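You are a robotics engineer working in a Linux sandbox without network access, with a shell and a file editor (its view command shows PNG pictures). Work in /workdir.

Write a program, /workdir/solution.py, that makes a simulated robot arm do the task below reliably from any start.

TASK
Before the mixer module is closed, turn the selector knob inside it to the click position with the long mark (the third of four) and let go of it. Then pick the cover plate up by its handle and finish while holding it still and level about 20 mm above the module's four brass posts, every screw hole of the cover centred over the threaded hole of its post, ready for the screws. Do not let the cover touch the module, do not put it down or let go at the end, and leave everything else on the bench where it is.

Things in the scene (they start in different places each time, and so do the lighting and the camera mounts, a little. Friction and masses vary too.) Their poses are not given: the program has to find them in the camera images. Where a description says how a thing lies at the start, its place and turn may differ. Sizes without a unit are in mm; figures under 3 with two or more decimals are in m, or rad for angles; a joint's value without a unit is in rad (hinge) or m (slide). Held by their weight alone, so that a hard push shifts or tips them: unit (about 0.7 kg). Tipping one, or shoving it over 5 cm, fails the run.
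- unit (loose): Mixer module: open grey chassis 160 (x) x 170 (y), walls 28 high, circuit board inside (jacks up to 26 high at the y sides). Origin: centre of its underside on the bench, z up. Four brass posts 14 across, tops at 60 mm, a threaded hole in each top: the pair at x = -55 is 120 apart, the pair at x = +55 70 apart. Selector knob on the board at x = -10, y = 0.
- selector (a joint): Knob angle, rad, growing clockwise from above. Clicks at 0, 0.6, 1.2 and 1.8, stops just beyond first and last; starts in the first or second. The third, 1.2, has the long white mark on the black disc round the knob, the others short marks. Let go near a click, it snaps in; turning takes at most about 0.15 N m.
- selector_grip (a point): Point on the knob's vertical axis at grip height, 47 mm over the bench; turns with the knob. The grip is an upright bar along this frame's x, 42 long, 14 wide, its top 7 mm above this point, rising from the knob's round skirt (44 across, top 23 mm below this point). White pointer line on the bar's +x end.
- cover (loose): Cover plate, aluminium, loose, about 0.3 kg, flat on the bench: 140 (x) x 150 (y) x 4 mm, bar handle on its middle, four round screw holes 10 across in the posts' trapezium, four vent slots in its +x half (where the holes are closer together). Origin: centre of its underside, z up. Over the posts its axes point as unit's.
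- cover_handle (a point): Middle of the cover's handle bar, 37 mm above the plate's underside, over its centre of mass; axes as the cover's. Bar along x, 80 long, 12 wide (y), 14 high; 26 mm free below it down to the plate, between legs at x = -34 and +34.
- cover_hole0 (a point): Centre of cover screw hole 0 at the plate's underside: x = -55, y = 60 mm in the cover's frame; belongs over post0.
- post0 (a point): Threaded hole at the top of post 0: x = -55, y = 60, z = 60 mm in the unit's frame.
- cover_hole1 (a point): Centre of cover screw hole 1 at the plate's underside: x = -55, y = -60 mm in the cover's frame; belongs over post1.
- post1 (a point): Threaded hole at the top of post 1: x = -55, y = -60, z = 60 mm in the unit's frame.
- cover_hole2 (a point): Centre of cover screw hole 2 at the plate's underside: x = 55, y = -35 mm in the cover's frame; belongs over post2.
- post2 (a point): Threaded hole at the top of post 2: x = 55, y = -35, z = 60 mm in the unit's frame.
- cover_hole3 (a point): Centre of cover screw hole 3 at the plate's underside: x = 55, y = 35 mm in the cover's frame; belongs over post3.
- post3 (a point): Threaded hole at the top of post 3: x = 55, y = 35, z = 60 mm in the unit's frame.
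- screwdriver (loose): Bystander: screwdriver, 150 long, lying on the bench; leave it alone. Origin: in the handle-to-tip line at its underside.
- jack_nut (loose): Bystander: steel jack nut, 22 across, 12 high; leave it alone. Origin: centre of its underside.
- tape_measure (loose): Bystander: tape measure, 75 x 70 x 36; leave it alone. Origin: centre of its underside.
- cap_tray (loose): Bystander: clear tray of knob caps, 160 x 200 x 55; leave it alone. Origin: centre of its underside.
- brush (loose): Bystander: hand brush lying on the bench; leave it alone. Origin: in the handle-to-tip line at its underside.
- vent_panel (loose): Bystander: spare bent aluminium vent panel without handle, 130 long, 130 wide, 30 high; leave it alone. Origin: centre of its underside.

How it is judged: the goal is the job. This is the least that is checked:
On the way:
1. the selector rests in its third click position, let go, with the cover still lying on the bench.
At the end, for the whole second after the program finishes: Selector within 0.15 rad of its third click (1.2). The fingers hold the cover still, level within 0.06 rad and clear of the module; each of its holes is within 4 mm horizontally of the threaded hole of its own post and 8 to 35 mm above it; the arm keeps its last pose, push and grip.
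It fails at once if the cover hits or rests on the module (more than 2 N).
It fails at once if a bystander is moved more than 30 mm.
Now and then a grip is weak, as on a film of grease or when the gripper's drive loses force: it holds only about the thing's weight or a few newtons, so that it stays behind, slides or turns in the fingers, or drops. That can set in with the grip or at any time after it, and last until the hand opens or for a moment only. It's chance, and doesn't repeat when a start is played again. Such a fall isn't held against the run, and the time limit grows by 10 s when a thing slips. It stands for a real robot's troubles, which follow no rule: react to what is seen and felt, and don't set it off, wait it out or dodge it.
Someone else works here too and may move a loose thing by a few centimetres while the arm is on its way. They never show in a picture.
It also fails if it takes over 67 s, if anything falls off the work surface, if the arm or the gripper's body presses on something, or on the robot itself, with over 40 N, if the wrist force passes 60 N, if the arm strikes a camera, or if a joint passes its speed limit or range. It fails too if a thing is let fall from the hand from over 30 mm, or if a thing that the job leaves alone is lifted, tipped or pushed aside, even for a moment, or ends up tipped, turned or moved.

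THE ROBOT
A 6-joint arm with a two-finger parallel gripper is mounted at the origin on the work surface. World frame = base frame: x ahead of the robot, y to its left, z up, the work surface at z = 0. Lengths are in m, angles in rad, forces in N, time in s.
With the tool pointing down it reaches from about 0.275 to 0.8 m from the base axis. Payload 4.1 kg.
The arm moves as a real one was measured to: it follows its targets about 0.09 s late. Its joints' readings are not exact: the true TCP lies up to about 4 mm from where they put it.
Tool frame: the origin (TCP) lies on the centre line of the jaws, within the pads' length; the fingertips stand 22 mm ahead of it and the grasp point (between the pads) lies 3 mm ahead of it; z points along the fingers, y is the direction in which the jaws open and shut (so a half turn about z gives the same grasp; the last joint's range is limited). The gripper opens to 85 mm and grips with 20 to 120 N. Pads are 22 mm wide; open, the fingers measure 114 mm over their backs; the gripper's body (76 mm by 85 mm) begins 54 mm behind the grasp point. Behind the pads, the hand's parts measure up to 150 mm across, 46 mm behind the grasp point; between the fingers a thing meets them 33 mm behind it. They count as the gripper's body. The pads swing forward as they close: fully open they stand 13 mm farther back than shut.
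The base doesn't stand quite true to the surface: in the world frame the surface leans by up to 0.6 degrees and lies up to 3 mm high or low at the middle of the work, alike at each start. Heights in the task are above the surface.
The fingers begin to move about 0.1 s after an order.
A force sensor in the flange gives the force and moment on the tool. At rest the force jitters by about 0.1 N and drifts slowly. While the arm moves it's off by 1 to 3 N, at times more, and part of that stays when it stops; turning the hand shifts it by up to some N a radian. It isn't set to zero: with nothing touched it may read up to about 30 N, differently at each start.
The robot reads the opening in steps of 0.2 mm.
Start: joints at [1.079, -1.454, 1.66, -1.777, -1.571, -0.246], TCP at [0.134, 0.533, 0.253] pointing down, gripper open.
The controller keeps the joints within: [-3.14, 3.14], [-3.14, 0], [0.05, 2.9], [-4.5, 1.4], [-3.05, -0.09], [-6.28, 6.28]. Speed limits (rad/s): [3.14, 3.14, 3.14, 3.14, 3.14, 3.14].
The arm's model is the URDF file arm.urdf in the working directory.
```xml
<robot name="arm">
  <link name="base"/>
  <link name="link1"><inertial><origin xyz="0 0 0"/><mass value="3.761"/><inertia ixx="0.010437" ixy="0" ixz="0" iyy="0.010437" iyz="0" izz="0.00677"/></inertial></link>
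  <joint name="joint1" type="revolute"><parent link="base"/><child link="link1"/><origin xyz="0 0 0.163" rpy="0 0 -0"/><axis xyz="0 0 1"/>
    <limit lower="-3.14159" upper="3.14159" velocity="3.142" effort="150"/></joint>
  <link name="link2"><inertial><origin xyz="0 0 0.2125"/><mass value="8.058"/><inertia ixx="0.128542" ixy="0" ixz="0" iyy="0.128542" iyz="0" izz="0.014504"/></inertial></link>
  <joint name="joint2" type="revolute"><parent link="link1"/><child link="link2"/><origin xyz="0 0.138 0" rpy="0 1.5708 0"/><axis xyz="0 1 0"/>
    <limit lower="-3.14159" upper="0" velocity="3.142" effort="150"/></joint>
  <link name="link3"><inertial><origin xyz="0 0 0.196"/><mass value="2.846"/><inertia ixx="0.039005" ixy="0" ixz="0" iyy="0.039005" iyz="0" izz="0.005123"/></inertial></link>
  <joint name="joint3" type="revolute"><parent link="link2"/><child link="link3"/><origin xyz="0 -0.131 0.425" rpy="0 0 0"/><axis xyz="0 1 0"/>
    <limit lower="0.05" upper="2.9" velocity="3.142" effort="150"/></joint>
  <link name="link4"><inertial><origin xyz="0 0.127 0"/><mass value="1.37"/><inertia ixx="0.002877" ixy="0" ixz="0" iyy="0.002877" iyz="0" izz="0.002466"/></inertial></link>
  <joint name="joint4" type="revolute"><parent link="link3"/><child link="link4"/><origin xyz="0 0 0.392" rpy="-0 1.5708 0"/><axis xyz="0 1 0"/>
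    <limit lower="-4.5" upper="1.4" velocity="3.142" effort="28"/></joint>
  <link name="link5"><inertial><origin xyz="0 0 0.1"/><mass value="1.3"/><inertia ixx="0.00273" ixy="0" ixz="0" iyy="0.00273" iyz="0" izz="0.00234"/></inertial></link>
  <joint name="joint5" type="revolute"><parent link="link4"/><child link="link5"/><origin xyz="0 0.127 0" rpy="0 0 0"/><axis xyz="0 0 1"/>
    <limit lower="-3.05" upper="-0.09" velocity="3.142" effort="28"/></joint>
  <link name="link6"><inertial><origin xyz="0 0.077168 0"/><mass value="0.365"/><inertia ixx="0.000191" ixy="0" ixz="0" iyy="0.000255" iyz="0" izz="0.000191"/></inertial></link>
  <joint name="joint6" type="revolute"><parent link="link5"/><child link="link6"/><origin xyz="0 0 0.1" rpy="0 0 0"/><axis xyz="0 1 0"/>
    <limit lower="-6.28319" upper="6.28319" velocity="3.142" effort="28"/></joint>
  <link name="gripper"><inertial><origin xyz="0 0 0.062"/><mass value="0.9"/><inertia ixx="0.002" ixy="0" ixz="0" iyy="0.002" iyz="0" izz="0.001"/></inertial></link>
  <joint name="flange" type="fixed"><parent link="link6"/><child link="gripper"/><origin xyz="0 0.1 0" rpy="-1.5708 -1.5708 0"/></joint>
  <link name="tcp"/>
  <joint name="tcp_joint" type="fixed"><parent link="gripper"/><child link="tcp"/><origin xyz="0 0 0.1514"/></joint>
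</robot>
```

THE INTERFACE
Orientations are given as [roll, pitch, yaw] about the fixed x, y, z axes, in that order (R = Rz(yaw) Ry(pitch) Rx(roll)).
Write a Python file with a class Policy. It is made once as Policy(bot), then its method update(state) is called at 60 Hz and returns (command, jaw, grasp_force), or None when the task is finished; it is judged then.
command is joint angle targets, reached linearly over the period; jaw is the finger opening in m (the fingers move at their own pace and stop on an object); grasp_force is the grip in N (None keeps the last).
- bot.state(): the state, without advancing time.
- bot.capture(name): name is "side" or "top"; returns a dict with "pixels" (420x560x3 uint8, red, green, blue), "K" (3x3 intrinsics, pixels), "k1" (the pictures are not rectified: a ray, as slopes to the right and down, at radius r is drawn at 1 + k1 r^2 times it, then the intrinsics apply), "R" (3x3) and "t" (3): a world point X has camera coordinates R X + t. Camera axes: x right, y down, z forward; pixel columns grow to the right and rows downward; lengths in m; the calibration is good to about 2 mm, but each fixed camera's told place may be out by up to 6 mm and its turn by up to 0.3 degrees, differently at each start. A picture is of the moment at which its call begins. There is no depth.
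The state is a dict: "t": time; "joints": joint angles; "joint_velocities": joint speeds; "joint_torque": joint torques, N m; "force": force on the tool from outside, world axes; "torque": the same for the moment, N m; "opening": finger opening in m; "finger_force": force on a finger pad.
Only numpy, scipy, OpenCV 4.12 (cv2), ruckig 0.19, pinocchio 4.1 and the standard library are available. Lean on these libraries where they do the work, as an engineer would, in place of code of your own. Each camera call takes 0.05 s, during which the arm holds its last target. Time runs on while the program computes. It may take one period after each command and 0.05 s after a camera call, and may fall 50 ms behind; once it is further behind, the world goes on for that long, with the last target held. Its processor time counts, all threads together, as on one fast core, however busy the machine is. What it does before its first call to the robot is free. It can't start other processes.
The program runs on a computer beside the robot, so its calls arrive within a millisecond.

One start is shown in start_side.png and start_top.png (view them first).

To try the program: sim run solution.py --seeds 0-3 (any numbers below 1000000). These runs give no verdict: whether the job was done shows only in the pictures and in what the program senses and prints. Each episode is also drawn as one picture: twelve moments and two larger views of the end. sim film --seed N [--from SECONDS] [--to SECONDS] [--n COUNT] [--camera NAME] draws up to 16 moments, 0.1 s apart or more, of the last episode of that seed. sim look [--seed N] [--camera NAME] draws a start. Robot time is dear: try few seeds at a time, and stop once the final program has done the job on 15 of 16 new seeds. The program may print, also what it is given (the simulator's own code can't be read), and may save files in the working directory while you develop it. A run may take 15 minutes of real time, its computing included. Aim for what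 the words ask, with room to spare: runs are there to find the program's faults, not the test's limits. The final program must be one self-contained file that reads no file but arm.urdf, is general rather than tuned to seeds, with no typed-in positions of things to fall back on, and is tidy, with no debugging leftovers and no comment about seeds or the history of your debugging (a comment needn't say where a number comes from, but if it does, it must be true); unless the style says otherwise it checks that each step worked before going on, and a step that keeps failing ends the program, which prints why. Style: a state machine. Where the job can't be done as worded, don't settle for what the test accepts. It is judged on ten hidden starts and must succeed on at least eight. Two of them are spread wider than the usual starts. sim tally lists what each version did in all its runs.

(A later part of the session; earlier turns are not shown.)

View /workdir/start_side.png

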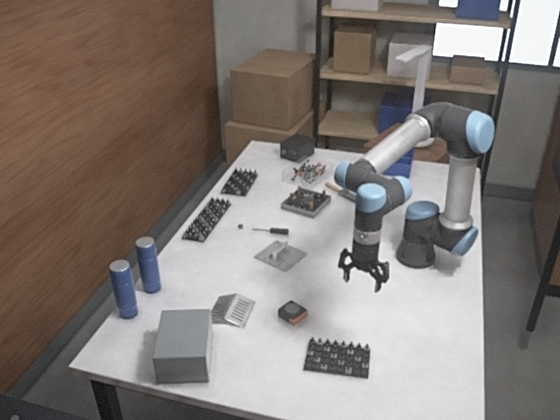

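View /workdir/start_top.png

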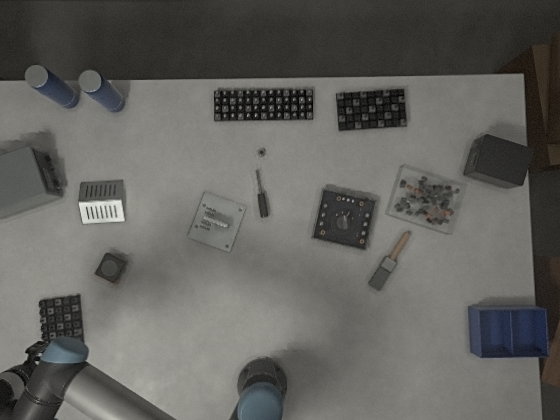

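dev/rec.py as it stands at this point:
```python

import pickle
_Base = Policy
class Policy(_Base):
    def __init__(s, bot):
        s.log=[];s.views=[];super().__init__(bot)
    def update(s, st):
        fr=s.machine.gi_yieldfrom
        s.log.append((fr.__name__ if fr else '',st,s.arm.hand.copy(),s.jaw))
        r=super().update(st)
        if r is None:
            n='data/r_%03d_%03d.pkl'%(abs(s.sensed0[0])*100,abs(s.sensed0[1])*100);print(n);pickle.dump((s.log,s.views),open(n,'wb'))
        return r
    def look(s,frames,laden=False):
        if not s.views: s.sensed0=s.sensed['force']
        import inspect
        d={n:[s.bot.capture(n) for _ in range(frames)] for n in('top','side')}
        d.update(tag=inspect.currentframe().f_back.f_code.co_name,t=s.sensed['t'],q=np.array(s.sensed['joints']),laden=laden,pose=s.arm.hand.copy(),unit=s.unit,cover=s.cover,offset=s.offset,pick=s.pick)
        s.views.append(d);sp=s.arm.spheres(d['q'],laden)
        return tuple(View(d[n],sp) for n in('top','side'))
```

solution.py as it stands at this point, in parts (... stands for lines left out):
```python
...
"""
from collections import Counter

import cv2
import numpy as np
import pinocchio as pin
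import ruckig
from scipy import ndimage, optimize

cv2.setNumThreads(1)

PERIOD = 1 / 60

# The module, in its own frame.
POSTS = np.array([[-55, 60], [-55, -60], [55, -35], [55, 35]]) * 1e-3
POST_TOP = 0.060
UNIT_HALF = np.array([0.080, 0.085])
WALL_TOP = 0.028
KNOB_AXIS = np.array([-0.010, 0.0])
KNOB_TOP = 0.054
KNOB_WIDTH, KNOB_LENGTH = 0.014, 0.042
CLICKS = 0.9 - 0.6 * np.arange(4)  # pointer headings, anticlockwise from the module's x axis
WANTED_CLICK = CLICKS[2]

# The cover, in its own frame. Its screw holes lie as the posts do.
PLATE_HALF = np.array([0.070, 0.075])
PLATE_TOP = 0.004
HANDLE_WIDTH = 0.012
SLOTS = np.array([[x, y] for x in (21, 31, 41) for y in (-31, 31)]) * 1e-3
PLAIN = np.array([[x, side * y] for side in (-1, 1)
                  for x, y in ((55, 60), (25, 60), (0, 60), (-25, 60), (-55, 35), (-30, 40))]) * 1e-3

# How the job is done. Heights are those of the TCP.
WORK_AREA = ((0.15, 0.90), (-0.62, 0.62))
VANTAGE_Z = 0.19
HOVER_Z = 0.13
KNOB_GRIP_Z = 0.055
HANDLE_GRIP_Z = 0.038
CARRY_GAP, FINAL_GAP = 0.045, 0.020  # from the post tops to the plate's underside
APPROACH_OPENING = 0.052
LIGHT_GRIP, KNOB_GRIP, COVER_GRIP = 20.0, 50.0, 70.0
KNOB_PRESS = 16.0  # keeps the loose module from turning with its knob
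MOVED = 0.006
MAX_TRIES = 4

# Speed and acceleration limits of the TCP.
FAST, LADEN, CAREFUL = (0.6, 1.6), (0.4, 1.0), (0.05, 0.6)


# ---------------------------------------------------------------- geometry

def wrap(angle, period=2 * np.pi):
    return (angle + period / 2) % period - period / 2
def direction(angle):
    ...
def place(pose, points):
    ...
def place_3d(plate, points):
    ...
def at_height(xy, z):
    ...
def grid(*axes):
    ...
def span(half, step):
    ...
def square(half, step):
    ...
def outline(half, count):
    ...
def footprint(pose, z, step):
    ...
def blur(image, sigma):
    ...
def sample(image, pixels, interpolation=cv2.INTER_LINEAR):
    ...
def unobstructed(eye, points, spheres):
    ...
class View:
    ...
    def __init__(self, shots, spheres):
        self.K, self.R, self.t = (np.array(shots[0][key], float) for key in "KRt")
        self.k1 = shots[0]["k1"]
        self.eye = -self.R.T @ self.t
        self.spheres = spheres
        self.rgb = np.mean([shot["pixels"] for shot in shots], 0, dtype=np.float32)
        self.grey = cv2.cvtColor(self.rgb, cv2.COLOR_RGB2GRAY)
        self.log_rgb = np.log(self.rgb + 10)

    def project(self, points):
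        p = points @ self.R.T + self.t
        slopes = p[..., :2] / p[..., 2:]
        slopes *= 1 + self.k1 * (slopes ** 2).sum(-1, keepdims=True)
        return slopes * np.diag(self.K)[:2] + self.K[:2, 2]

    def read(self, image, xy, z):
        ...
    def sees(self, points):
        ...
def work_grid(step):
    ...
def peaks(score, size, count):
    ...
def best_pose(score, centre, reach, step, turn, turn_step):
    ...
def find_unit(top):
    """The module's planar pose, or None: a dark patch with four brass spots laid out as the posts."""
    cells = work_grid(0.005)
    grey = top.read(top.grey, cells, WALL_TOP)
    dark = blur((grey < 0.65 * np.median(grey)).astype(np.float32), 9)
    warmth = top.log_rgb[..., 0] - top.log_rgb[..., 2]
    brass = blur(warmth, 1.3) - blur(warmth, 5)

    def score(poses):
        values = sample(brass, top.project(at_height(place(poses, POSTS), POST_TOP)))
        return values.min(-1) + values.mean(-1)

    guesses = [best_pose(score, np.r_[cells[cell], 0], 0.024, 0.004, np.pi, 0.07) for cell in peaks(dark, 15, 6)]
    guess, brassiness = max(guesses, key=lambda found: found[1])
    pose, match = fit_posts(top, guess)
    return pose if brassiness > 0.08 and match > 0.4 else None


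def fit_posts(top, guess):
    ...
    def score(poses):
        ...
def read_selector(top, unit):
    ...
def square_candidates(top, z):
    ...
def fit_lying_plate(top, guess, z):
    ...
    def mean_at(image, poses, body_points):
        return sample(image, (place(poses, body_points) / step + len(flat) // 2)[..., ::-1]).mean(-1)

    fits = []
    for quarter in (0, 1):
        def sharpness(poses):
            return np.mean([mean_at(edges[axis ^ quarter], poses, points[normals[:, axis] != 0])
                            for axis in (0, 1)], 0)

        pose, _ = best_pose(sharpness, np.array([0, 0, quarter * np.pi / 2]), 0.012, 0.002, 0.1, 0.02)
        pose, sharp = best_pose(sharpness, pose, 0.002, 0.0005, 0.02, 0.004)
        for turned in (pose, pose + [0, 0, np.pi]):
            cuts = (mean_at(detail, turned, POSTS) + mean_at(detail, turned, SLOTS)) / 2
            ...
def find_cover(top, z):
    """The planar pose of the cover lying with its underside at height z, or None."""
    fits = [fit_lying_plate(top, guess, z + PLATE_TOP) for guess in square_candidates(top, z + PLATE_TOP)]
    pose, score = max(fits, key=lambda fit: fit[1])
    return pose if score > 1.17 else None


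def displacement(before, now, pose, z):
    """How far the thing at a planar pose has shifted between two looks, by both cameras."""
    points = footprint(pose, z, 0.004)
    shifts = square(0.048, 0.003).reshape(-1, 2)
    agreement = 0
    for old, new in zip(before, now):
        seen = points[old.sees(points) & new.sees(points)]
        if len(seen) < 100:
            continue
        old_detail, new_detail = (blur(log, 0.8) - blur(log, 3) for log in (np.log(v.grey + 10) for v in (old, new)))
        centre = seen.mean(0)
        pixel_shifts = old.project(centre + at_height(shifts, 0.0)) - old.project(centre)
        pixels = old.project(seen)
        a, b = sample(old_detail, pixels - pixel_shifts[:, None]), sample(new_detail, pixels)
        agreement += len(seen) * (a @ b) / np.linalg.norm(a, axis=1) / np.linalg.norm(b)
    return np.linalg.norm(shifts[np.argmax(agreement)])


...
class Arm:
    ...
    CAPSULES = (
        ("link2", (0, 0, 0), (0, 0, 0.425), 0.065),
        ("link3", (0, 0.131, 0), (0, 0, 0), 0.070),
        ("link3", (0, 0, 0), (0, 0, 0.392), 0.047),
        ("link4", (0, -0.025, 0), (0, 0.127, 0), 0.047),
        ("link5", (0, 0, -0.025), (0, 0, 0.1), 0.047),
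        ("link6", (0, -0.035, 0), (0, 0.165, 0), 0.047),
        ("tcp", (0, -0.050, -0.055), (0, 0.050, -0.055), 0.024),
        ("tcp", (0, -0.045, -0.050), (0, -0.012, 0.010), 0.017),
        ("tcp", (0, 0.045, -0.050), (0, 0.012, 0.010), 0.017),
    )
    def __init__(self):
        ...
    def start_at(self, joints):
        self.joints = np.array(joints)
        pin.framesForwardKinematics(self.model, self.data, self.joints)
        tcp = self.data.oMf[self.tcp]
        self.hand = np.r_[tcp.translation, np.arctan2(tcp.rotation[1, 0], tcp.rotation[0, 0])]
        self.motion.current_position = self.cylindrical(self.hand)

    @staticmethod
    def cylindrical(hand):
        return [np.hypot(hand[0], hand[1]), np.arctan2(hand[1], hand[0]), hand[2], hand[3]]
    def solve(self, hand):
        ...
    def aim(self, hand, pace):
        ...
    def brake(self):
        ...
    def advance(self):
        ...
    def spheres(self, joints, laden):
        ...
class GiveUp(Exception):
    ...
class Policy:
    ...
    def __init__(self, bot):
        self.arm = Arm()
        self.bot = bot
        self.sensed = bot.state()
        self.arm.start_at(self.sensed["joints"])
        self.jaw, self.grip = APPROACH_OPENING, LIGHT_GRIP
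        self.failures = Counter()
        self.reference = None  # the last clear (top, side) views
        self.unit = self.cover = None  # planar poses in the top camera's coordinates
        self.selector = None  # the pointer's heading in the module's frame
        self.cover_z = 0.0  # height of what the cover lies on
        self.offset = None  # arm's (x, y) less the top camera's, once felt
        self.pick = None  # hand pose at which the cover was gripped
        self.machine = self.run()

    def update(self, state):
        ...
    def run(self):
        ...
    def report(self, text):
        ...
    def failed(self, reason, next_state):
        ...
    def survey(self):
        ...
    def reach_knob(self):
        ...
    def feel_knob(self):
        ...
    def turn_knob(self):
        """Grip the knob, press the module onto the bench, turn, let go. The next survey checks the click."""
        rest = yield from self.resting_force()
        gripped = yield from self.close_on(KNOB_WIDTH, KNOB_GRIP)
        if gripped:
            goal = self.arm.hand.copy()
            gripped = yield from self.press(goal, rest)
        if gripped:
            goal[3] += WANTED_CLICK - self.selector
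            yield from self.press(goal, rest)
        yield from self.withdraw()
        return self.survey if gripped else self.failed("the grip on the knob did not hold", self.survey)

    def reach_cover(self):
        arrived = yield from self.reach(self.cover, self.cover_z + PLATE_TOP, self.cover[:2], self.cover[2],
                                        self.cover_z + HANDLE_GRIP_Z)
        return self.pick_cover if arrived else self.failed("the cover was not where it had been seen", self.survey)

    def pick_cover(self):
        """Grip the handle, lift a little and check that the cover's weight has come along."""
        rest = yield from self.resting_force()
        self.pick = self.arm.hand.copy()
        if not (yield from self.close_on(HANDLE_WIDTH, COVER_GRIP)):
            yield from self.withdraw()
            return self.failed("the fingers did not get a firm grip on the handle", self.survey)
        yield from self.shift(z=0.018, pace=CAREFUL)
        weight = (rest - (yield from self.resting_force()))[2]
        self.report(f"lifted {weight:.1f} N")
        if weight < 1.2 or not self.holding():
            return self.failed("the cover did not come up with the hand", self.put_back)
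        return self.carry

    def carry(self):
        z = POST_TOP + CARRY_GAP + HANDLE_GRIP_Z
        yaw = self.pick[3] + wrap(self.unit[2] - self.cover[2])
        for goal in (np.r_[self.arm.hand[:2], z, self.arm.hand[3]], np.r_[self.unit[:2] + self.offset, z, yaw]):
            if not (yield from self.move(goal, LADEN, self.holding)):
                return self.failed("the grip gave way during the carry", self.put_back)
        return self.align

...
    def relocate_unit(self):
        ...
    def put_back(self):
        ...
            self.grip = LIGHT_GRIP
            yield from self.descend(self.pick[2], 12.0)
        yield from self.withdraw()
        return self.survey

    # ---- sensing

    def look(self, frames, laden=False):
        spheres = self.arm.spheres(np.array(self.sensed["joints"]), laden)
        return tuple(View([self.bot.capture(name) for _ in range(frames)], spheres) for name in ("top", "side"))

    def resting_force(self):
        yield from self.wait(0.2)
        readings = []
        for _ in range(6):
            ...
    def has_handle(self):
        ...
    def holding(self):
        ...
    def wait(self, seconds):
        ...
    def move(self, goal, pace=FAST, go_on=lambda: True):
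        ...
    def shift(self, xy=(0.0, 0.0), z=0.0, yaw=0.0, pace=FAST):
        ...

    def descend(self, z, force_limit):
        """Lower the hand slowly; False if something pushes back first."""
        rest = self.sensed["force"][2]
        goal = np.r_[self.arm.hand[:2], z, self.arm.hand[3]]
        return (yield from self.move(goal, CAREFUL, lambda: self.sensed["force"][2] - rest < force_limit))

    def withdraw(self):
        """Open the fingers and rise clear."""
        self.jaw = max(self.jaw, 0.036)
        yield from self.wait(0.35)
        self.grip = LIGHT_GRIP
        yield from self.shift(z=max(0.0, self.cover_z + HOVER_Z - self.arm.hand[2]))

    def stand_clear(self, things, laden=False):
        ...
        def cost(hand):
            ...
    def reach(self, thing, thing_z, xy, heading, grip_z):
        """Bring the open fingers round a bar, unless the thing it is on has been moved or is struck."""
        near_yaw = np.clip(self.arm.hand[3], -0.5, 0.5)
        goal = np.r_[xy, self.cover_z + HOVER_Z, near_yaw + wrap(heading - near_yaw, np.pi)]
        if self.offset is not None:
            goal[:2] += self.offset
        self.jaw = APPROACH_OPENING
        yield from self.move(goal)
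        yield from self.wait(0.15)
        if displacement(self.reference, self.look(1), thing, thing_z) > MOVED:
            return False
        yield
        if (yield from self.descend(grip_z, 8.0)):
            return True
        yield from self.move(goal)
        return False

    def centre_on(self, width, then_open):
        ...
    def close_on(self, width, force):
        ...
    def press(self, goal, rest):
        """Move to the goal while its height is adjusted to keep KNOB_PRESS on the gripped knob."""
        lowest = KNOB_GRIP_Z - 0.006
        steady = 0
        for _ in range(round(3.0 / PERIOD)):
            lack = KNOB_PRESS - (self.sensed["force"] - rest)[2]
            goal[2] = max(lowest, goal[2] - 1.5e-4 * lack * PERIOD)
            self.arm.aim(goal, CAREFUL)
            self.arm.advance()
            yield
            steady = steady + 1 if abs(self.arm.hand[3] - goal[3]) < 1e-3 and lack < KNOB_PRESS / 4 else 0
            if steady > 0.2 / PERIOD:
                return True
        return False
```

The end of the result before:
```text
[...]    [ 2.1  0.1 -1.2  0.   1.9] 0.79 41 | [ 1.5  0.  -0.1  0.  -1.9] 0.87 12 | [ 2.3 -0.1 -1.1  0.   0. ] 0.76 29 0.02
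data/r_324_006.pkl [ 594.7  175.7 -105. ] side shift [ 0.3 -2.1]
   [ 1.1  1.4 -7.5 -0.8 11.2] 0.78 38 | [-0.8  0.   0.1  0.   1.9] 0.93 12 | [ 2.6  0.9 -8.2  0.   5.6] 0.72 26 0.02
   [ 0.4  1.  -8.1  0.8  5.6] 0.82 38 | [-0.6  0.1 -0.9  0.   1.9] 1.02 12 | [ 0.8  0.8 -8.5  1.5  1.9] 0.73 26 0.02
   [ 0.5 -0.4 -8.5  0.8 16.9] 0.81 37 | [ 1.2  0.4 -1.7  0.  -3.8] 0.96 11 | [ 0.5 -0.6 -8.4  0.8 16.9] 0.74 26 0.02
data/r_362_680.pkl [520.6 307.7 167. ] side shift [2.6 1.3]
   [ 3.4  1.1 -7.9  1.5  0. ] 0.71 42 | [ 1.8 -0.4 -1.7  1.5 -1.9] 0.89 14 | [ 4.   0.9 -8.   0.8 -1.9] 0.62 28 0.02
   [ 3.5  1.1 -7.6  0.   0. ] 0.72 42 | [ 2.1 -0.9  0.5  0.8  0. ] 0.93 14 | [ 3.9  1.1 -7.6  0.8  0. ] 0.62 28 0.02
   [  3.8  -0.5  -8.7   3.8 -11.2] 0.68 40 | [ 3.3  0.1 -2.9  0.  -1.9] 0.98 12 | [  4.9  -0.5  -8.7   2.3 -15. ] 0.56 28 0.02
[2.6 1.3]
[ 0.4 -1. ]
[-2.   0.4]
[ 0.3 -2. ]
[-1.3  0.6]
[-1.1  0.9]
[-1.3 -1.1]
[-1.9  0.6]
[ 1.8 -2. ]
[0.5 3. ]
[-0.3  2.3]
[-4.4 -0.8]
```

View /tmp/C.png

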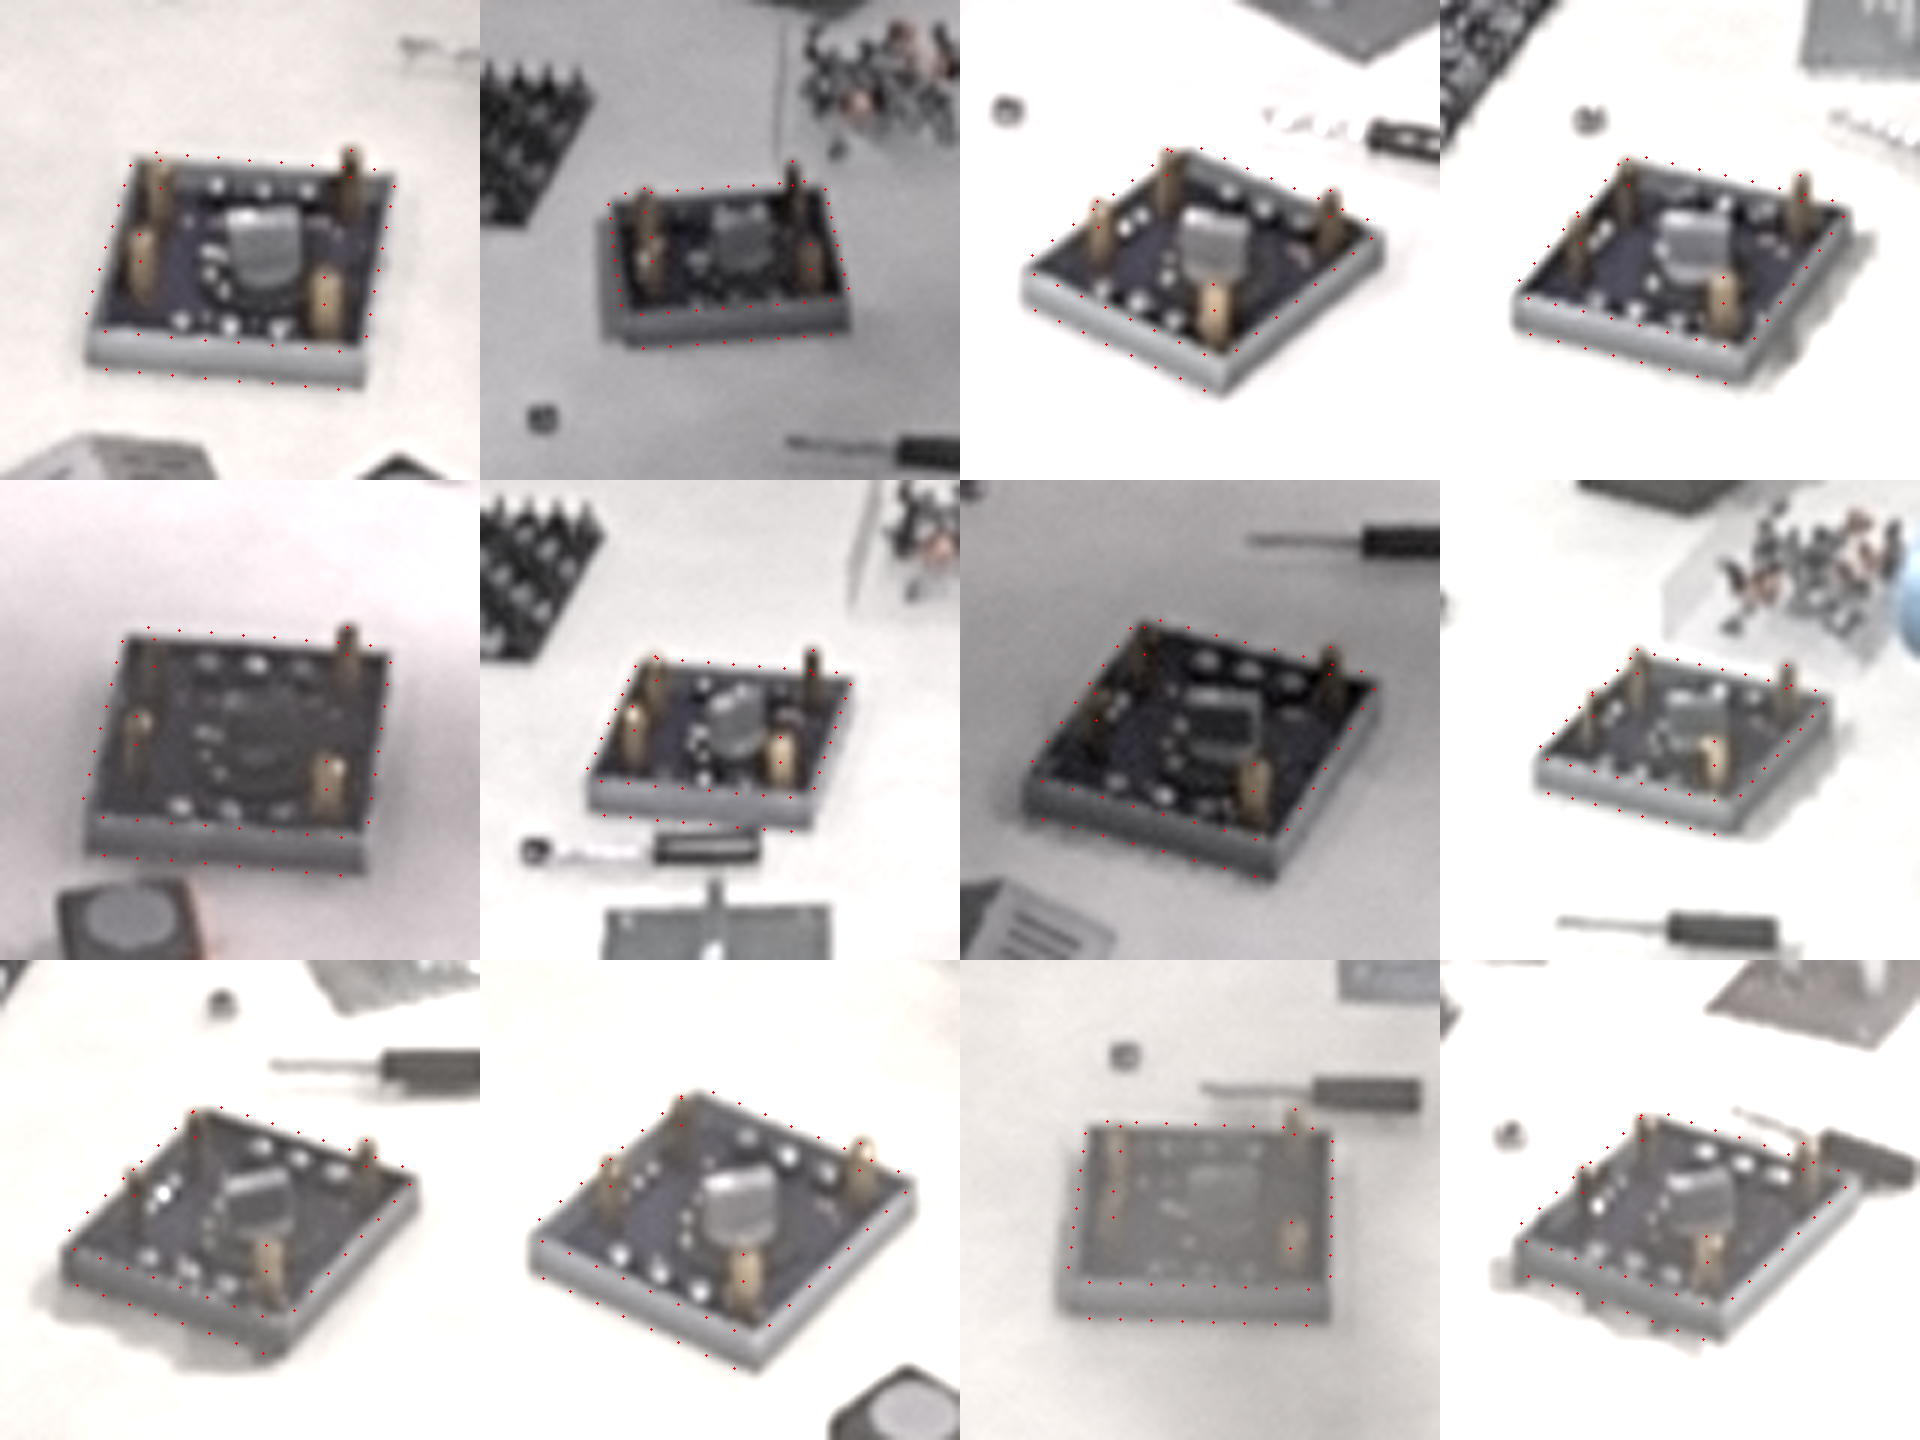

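```bash
cd /workdir; python3 - <<'E'
import pickle,glob
for f in sorted(glob.glob('data/r_*')):
    log,V=pickle.load(open(f,'rb'));last=-9;print(f,end=': ')
    for tag,st,p,j in log:
        if abs(st['finger_force']-last)>4: last=st['finger_force'];print('%.2f:%.0f/%.1f'%(st['t'],last,st['opening']*1e3),end=' ')
    print()
E
python3 - <<'E'
s=open('solution.py').read()
fit='''# ---------------------------------------------------------------- the cover in the hand

def line_profiles(view, middles, halves, outward):
    """Log brightness at the PROFILE pixel steps across short world lines, and the steps' direction."""
    a, b = view.project(middles - halves), view.project(middles + halves)
    normals = (b - a)[:, ::-1] * [1, -1] / np.linalg.norm(b - a, axis=1, keepdims=True)
    normals *= np.sign(((view.project(middles + 0.01 * outward) - (a + b) / 2) * normals).sum(1, keepdims=True))
    pixels = np.linspace(a, b, 7, axis=1)[:, None] + PROFILE[:, None, None] * normals[:, None, None]
    return sample(view.log_grey, pixels, cv2.INTER_CUBIC).mean(2), normals


def register_side(side, unit):
    """The pixel shift that makes the side camera agree with the top one about the module's pose."""
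    points, normals = outline(UNIT_HALF, 16)
    outward = at_height(place([0, 0, unit[2]], normals), 0.0)
    rim = at_height(place(unit, points), WALL_TOP)
    near = ((side.eye - rim) * outward).sum(1) > 0
    foot = rim[near] * [1, 1, 0]
    rim[near] -= WALL_THICKNESS * outward[near]
    outward = np.r_[outward, outward[near]]
    profiles, normals = line_profiles(side, np.r_[rim, foot], 0.005 * np.cross(outward, UP), outward)
    rise = ndimage.gaussian_filter1d(profiles, 2, order=1)
    rise /= np.abs(rise).max(1, keepdims=True)
    shifts = square(7, 0.1).reshape(-1, 2)
    edges = np.mean([np.interp(shifts @ normal, PROFILE, row) for normal, row in zip(normals, rise)], 0)
    shafts = np.concatenate([at_height(place(unit, POSTS), z) for z in (0.025, 0.035, 0.045, 0.055)])
    brass = sample(side.warmth, side.project(shafts) + shifts[:, None]).mean(1)
    return shifts[(edges + 0.5 * brass / np.ptp(brass)).argmax()]


def plate_evidence(view, empty, plate, with_cuts):
    """Evidence for the plate's visible edges, holes and slots near an expected plate pose.

    Returns for each short line its strength at the PROFILE steps, and the steps that the line
    moves per unit of pose. Edges that the view without the plate shows too are discounted.
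    """
    points, normals = outline(PLATE_HALF, 8)
    lengths = [0.008] * len(points)
    edge_count = len(points)
    if with_cuts:
        points = np.r_[points, POSTS, POSTS, SLOTS]
        normals = np.r_[normals, [[1, 0]] * len(POSTS), [[0, 1]] * (len(POSTS) + len(SLOTS))]
        lengths += [0.002] * 2 * len(POSTS) + [0.005] * len(SLOTS)
    cut = np.arange(len(points)) >= edge_count
    points = at_height(points, PLATE_TOP)
    outward = place_3d(plate, at_height(normals, 0.0)) - plate[:3]
    facing = ((view.eye - plate[:3]) * outward).sum(1) > 0
    points[facing | cut, 2] = PLATE_TOP / 2
    middles = place_3d(plate, points)
    halves = np.c_[lengths] * np.cross(outward, place_3d(plate, UP) - plate[:3])

    (now, steps), (before, _) = (line_profiles(v, middles, halves, outward) for v in (view, empty))
    slope, old_slope = (ndimage.gaussian_filter1d(profiles, 1.5, order=1) for profiles in (now, before))
    edge = np.maximum(0, np.abs(slope) - np.maximum(0, np.sign(slope) * old_slope))
    valley = np.maximum(0, ndimage.gaussian_filter1d(now, 3, order=2))
    strength = np.where(cut[:, None], 2 * valley / (valley + 0.016), edge / (edge + 0.02))

    pixels = view.project(middles)
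    jacobian = np.stack([((view.project(place_3d(plate + 1e-4 * axis, points)) - pixels) * steps).sum(1) / 1e-4
                         for axis in np.eye(5)], 1)
    seen = np.all([view.sees(middles + d) for d in (0.003 * outward + halves, 0.003 * outward - halves,
                                                    -0.004 * outward)], 0)
    return strength[seen], jacobian[seen]


def fit_held_plate(views, empty, expected):
    """The held plate's pose, from both cameras, and the mean strength of the lines that support it.

    The jaws fix the plate's yaw and its place across the handle; it is much freer to sit or
    slide along the handle, to sink and to pitch.
    """
    evidence = [plate_evidence(*args, expected, cuts) for *args, cuts in zip(views, empty, (True, False))]
    strength, jacobian = (np.concatenate(parts) for parts in zip(*evidence))
    axes = np.eye(5)
    axes[:2, :2] = direction(expected[3]), direction(expected[3] + np.pi / 2)
    freedom = np.array([0.006, 0.002, 0.008, 0.006, 0.05])

    def best(changes):
        changes = changes.reshape(-1, 5)
        steps = jacobian @ (changes @ axes).T
        support = sum(np.interp(step, PROFILE, row, 0, 0) for step, row in zip(steps, strength))
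        i = np.argmax(support - np.log1p((changes / freedom) ** 2 / 2).sum(1))
        return changes[i], support[i] / len(strength)

    change, support = best(grid(span(0.014, 0.002), span(0.004, 0.002), span(0.016, 0.002) - 0.01, [0], span(0.3, 0.03)))
    for scale in (1, 0.5, 0.25, 0.125):
        change, support = best(change + scale * grid(*(span(2 * s, s) for s in (0.001, 0.001, 0.001, 0.006, 0.015))))
    return expected + change @ axes, support


'''
s=s.replace('#FIT#\n',fit)
align='''    def align(self):
        """Measure the held cover against the module and correct, until it stays at its place."""
        registration = register_side(self.reference[1], self.unit)
        self.reference[1].shift = registration
        goal = np.r_[self.unit[:2], POST_TOP + FINAL_GAP, self.unit[2]]
        seat = np.r_[-self.offset, -self.unit_z - HANDLE_GRIP_Z, self.cover[2] - self.pick[3]]
        seats, pitches = [], []
        for _ in range(8):
            yield from self.wait(0.2)
            if not self.holding():
                return self.failed("the grip gave way over the module", self.put_back)
            views = self.look(2)
            views[1].shift = registration
            if displacement(self.reference, views, self.unit, WALL_TOP, self.spheres(laden=True)) > MOVED:
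                return self.failed("the module was moved during the carry", self.relocate_unit)
            plate, support = fit_held_plate(views, self.reference, np.r_[self.arm.hand + seat, 0.0])
            seats.append(plate[:4] - self.arm.hand)
            pitches.append(plate[4])
            error = goal - plate[:4]
            error[3] = wrap(error[3])
            self.report(f"cover off by {(error[:3] * 1e3).round(1)} mm, yaw {error[3]:.3f}, pitch {plate[4]:.3f}, "
                        f"sunk {(seat - seats[-1])[2] * 1e3:.1f} mm, support {support:.2f}")
            if support < 0.4 or (seat - seats[-1])[2] > 0.012 or abs(np.mean(pitches[-3:])) > 0.045:
                return self.failed("the cover has slipped in the fingers", self.put_back)
            if len(seats) >= 3 and np.linalg.norm(error[:2]) < 0.0012 and abs(error[2]) < 0.003 and self.holding():
                self.report("done: the cover is held over the posts")
                return None
            target = goal - np.mean(seats[-3:], 0)
            target[3] = self.arm.hand[3] + wrap(target[3] - self.arm.hand[3])
            yield
            yield from self.move(target, LADEN, self.holding)
        return self.failed("the cover did not settle over the posts", self.put_back)

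'''
s=s.replace('#ALIGN#\n',align)
def rep(a,b,n=1):
    global s
    assert s.count(a)>=1,a
    s=s.replace(a,b)
rep("from scipy import ndimage, optimize","from scipy import ndimage")
rep("PERIOD = 1 / 60\n","PERIOD = 1 / 60\nUP = np.array([0.0, 0.0, 1.0])\nFINGERTIPS = 0.022  # ahead of the TCP\nPROFILE = np.arange(-9, 9.1, 0.25)  # pixel steps at which lines are searched for\n")
rep("WALL_TOP = 0.028\n","WALL_TOP, WALL_THICKNESS = 0.028, 0.002\n")
rep("KNOB_TOP = 0.054\n","KNOB_TOP, SKIRT_TOP = 0.054, 0.024\n")
rep("for x in (21, 31, 41) for y in (-31, 31)]","for x in (24, 38) for y in (-31, -15.5, 15.5, 31)]")
rep("mean_at(detail, turned, SLOTS)","mean_at(detail, turned, OUTER_SLOTS)")
rep("PLAIN = np","OUTER_SLOTS = SLOTS[np.abs(SLOTS[:, 1]) > 0.02]\nPLAIN = np")
rep("FAST, LADEN, CAREFUL = (0.6, 1.6), (0.4, 1.0), (0.05, 0.6)","FAST, LADEN, CAREFUL, CREEP = (0.6, 1.6), (0.4, 1.0), (0.05, 0.6), (0.008, 0.6)")
rep("""        self.log_rgb = np.log(self.rgb + 10)
""","""        self.log_rgb, self.log_grey = np.log(self.rgb + 10), np.log(self.grey + 10)
        self.warmth = self.log_rgb[..., 0] - self.log_rgb[..., 2]
        self.shift = np.zeros(2)  # correction to the calibration, in pixels
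""")
rep("+ self.K[:2, 2]\n","+ self.K[:2, 2] + self.shift\n")
rep("""    warmth = top.log_rgb[..., 0] - top.log_rgb[..., 2]
    brass = blur(warmth, 1.3) - blur(warmth, 5)""","""    brass = blur(top.warmth, 1.3) - blur(top.warmth, 5)""")
rep("def displacement(before, now, pose, z):","def displacement(before, now, pose, z, spheres):")
rep("old.sees(points) & new.sees(points)","old.sees(points) & unobstructed(new.eye, points, spheres)")
rep("(blur(log, 0.8) - blur(log, 3) for log in (np.log(v.grey + 10) for v in (old, new)))","(blur(view.log_grey, 0.8) - blur(view.log_grey, 3) for view in (old, new))")
rep("self.look(1), thing, thing_z)","self.look(1), thing, thing_z, self.spheres())")
rep("""    def look(self, frames, laden=False):
        spheres = self.arm.spheres(np.array(self.sensed["joints"]), laden)
""","""    def spheres(self, laden=False):
        return self.arm.spheres(np.array(self.sensed["joints"]), laden)

    def look(self, frames, laden=False):
        spheres = self.spheres(laden)
""")
rep("""        self.joints = np.array(joints)
        pin.framesForwardKinematics(self.model, self.data, self.joints)
        tcp = self.data.oMf[self.tcp]
        self.hand = np.r_[tcp.translation, np.arctan2(tcp.rotation[1, 0], tcp.rotation[0, 0])]
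        self.motion.current_position = self.cylindrical(self.hand)
""","""        self.joints = np.array(joints)
        self.hand = self.hand_at(joints)
        self.motion.current_position = self.cylindrical(self.hand)

    def hand_at(self, joints):
        pin.framesForwardKinematics(self.model, self.data, np.array(joints))
        tcp = self.data.oMf[self.tcp]
        return np.r_[tcp.translation, np.arctan2(tcp.rotation[1, 0], tcp.rotation[0, 0])]
""")
rep("        self.pick = None","        self.unit_z = 0.0  # the arm's z of the module's underside, once felt\n        self.pick = None")
a=s.index("        rest = yield from self.resting_force()\n        gripped = yield from self.close_on(KNOB");b=s.index("    def reach_cover")
s=s[:a]+'''        self.jaw = KNOB_WIDTH + 0.008
        rest = yield from self.resting_force()
        skirt = yield from self.touch_down(rest, SKIRT_TOP)
        turned = False
        if skirt is not None and (yield from self.close_on(KNOB_WIDTH, KNOB_GRIP)):
            self.unit_z = skirt - SKIRT_TOP
            self.report(f"module's height felt: {self.unit_z * 1e3:.1f} mm")
            goal = self.arm.hand.copy()
            if (yield from self.press(goal, rest)):
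                goal[3] += WANTED_CLICK - self.selector
                turned = yield from self.press(goal, rest)
        yield from self.withdraw()
        return self.survey if turned else self.failed("the knob could not be gripped and pressed", self.survey)

'''+s[b:]
rep("""        rest = yield from self.resting_force()
        self.pick = self.arm.hand.copy()
        if not""","""        self.jaw = HANDLE_WIDTH + 0.014
        rest = yield from self.resting_force()
        plate = yield from self.touch_down(rest, self.cover_z + PLATE_TOP)
        if plate is None:
            yield from self.withdraw()
            return self.failed("the fingertips did not find the plate", self.survey)
        self.report(f"cover's height felt: {(plate - PLATE_TOP) * 1e3:.1f} mm")
        self.pick = np.r_[self.arm.hand[:2], plate - PLATE_TOP + HANDLE_GRIP_Z, self.arm.hand[3]]
        yield from self.move(self.pick)
        if not""")
rep("Grip the handle, lift a little","Feel the plate's height, grip the handle, lift a little")
rep('"""Grip the knob, press the module onto the bench, turn, let go. The next survey checks the click."""','"""Set the fingertips on the skirt, grip, press, turn, let go. The next survey checks the click."""')
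rep("""    def withdraw(self):""",'''    def touch_down(self, rest, expected):
        """Creep down until the fingertips touch; the arm's z of what they touch, or None."""
        touches = []

        def free():
            if (self.sensed["force"] - rest)[2] > 3.0:
                touches.append(self.arm.hand_at(self.sensed["joints"])[2] - FINGERTIPS)
            return not touches

        yield from self.move(np.r_[self.arm.hand[:2], expected + FINGERTIPS - 0.014, self.arm.hand[3]], CREEP, free)
        return touches[0] if touches else None

    def withdraw(self):''')
rep("lowest = KNOB_GRIP_Z - 0.006","lowest = goal[2] - 0.003")
rep("z = POST_TOP + CARRY_GAP + HANDLE_GRIP_Z","z = self.unit_z + POST_TOP + CARRY_GAP + HANDLE_GRIP_Z")
rep("KNOB_GRIP_Z = 0.055","KNOB_GRIP_Z = 0.056")
open('solution.py','w').write(s)
E
sed -i 's/pick=s.pick)/pick=s.pick,unit_z=s.unit_z)/' dev/rec.py; mkdir data/old; mv data/r_* data/old; cat solution.py dev/rec.py > dev/run.py; sim run dev/run.py --seeds 4-7
```

```text
data/r_027_242.pkl: 0.00:0/85.5 9.08:6/13.9 9.10:17/13.7 9.12:21/13.7 9.17:0/15.1 14.52:45/13.1 14.53:50/13.1 16.55:0/14.5 23.73:30/11.4 23.75:70/10.8 
data/r_097_659.pkl: 0.00:0/85.5 9.18:7/41.8 9.19:17/41.6 9.29:0/42.8 11.64:4/15.3 11.66:40/13.1 11.68:51/12.9 13.91:2/14.3 20.82:33/11.4 20.84:69/11.0 
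data/r_324_006.pkl: 0.00:0/85.5 12.12:7/41.8 12.13:19/41.6 12.17:0/43.0 14.60:45/13.1 14.62:50/13.1 16.77:0/14.5 23.64:30/11.4 23.66:70/10.8 24.14:55/11.0 24.16:48/11.2 24.18:43/11.2 
data/r_362_680.pkl: 0.00:0/85.5 11.02:46/13.1 11.05:50/13.1 13.12:0/14.5 19.98:30/11.4 19.99:70/10.8 
seed 4: ran (45.83 s, 1.23 s of it while the program computed)
  peaks (forces smoothed over 0.04 s; joint_speed as a share of its limit): {'wrist_N': 17.46, 'joint_speed': 0.51}
  printed:
      0.0 s  module at [0.4142 0.3228 0.135 ], cover at [ 0.4585 -0.301   0.052 ], selector at 0.56
     10.9 s  knob felt [0.6 1.8] mm from where it was seen
     12.3 s  module's height felt: 4.8 mm
     15.6 s  module at [0.4151 0.3317 0.119 ], cover at [ 0.4585 -0.301   0.052 ], selector at 1.18
     22.5 s  cover's height felt: -1.1 mm
     24.0 s  lifted 4.3 N
     26.9 s  cover off by [ -1.   -1.  -15.4] mm, yaw -0.001, pitch 0.112, sunk 9.6 mm, support 0.72
     26.9 s  the cover has slipped in the fingers
     32.9 s  module at [0.4152 0.3319 0.121 ], cover at [ 0.4585 -0.2998  0.0534], selector at 1.22
     38.5 s  cover's height felt: -1.1 mm
     40.0 s  lifted 4.3 N
     42.9 s  cover off by [ -8.7  -1.9 -20.4] mm, yaw -0.002, pitch 0.000, sunk 4.6 mm, support 0.67
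     43.7 s  cover off by [ 1.2  0.3 -1.2] mm, yaw 0.002, pitch -0.013, sunk 3.4 mm, support 0.72
     44.3 s  cover off by [ 0.4 -0.  -0.4] mm, yaw 0.001, pitch -0.002, sunk 3.6 mm, support 0.73
     44.3 s  done: the cover is held over the posts
    data/r_816_075.pkl
seed 5: ran (29.72 s, 0.79 s of it while the program computed)
  peaks (forces smoothed over 0.04 s; joint_speed as a share of its limit): {'wrist_N': 16.84, 'joint_speed': 0.71}
  printed:
      0.0 s  module at [ 0.5983 -0.1598  0.064 ], cover at [0.533  0.0907 1.814 ], selector at -0.04
     11.4 s  knob felt [2.3 2. ] mm from where it was seen
     13.4 s  module's height felt: -0.0 mm
     17.1 s  module at [ 0.6002 -0.1502  0.047 ], cover at [0.5332 0.0907 1.8126], selector at 1.18
     22.9 s  cover's height felt: 2.0 mm
     24.3 s  lifted 3.4 N
     26.8 s  cover off by [ -2.5  -0.1 -20.6] mm, yaw 0.000, pitch 0.011, sunk 4.4 mm, support 0.72
     27.7 s  cover off by [ 1.4 -0.2 -0.5] mm, yaw -0.001, pitch 0.011, sunk 3.9 mm, support 0.71
     28.2 s  cover off by [-0.4 -0.1  0. ] mm, yaw -0.000, pitch 0.009, sunk 4.1 mm, support 0.69
     28.2 s  done: the cover is held over the posts
    data/r_149_798.pkl
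seed 6: ran (29.18 s, 1.07 s of it while the program computed)
  peaks (forces smoothed over 0.04 s; joint_speed as a share of its limit): {'wrist_N': 17.83, 'joint_speed': 0.73}
  printed:
      0.0 s  module at [ 0.4826  0.2663 -0.099 ], cover at [ 0.5859 -0.3118  0.7559], selector at 0.58
     10.7 s  knob felt [1.1 5.3] mm from where it was seen
     12.2 s  module's height felt: 4.1 mm
     15.6 s  module at [ 0.4853  0.2748 -0.111 ], cover at [ 0.5859 -0.3125  0.7559], selector at 1.22
     22.1 s  cover's height felt: -1.2 mm
     23.6 s  lifted 3.0 N
     26.2 s  cover off by [  0.4  -1.7 -21.2] mm, yaw -0.001, pitch -0.011, sunk 3.7 mm, support 0.80
     27.1 s  cover off by [-0.  -0.   0.4] mm, yaw 0.000, pitch -0.007, sunk 4.1 mm, support 0.81
     27.6 s  cover off by [-0.1  0.   0.2] mm, yaw 0.000, pitch -0.004, sunk 4.1 mm, support 0.82
     27.6 s  done: the cover is held over the posts
    data/r_348_910.pkl
seed 7: ran (29.83 s, 0.95 s of it while the program computed)
  peaks (forces smoothed over 0.04 s; joint_speed as a share of its limit): {'wrist_N': 17.18, 'joint_speed': 0.51}
  printed:
      0.0 s  module at [ 0.5397 -0.2713 -0.215 ], cover at [ 0.5546  0.3386 -0.2138], selector at 0.62
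     11.6 s  knob felt [1.4 3.8] mm from where it was seen
     13.7 s  module's height felt: -0.7 mm
     17.0 s  module at [ 0.5438 -0.2631 -0.227 ], cover at [ 0.554   0.3382 -0.2138], selector at 1.16
     22.8 s  cover's height felt: 4.6 mm
     24.3 s  lifted 3.6 N
     26.9 s  cover off by [ -2.3   0.7 -19.9] mm, yaw 0.000, pitch -0.004, sunk 5.1 mm, support 0.70
     27.8 s  cover off by [ 3.1 -1.4 -2.9] mm, yaw -0.001, pitch 0.006, sunk 2.2 mm, support 0.71
     28.3 s  cover off by [-0.6  0.9 -0.8] mm, yaw 0.000, pitch 0.000, sunk 2.9 mm, support 0.68
     28.3 s  done: the cover is held over the posts
    data/r_192_638.pkl
seed 4 drawn, picture: /workdir/pics/film_24_4.png
seed 5 drawn, picture: /workdir/pics/film_24_5.png
seed 6 drawn, picture: /workdir/pics/film_24_6.png
seed 7 drawn, picture: /workdir/pics/film_24_7.png
4 run
```

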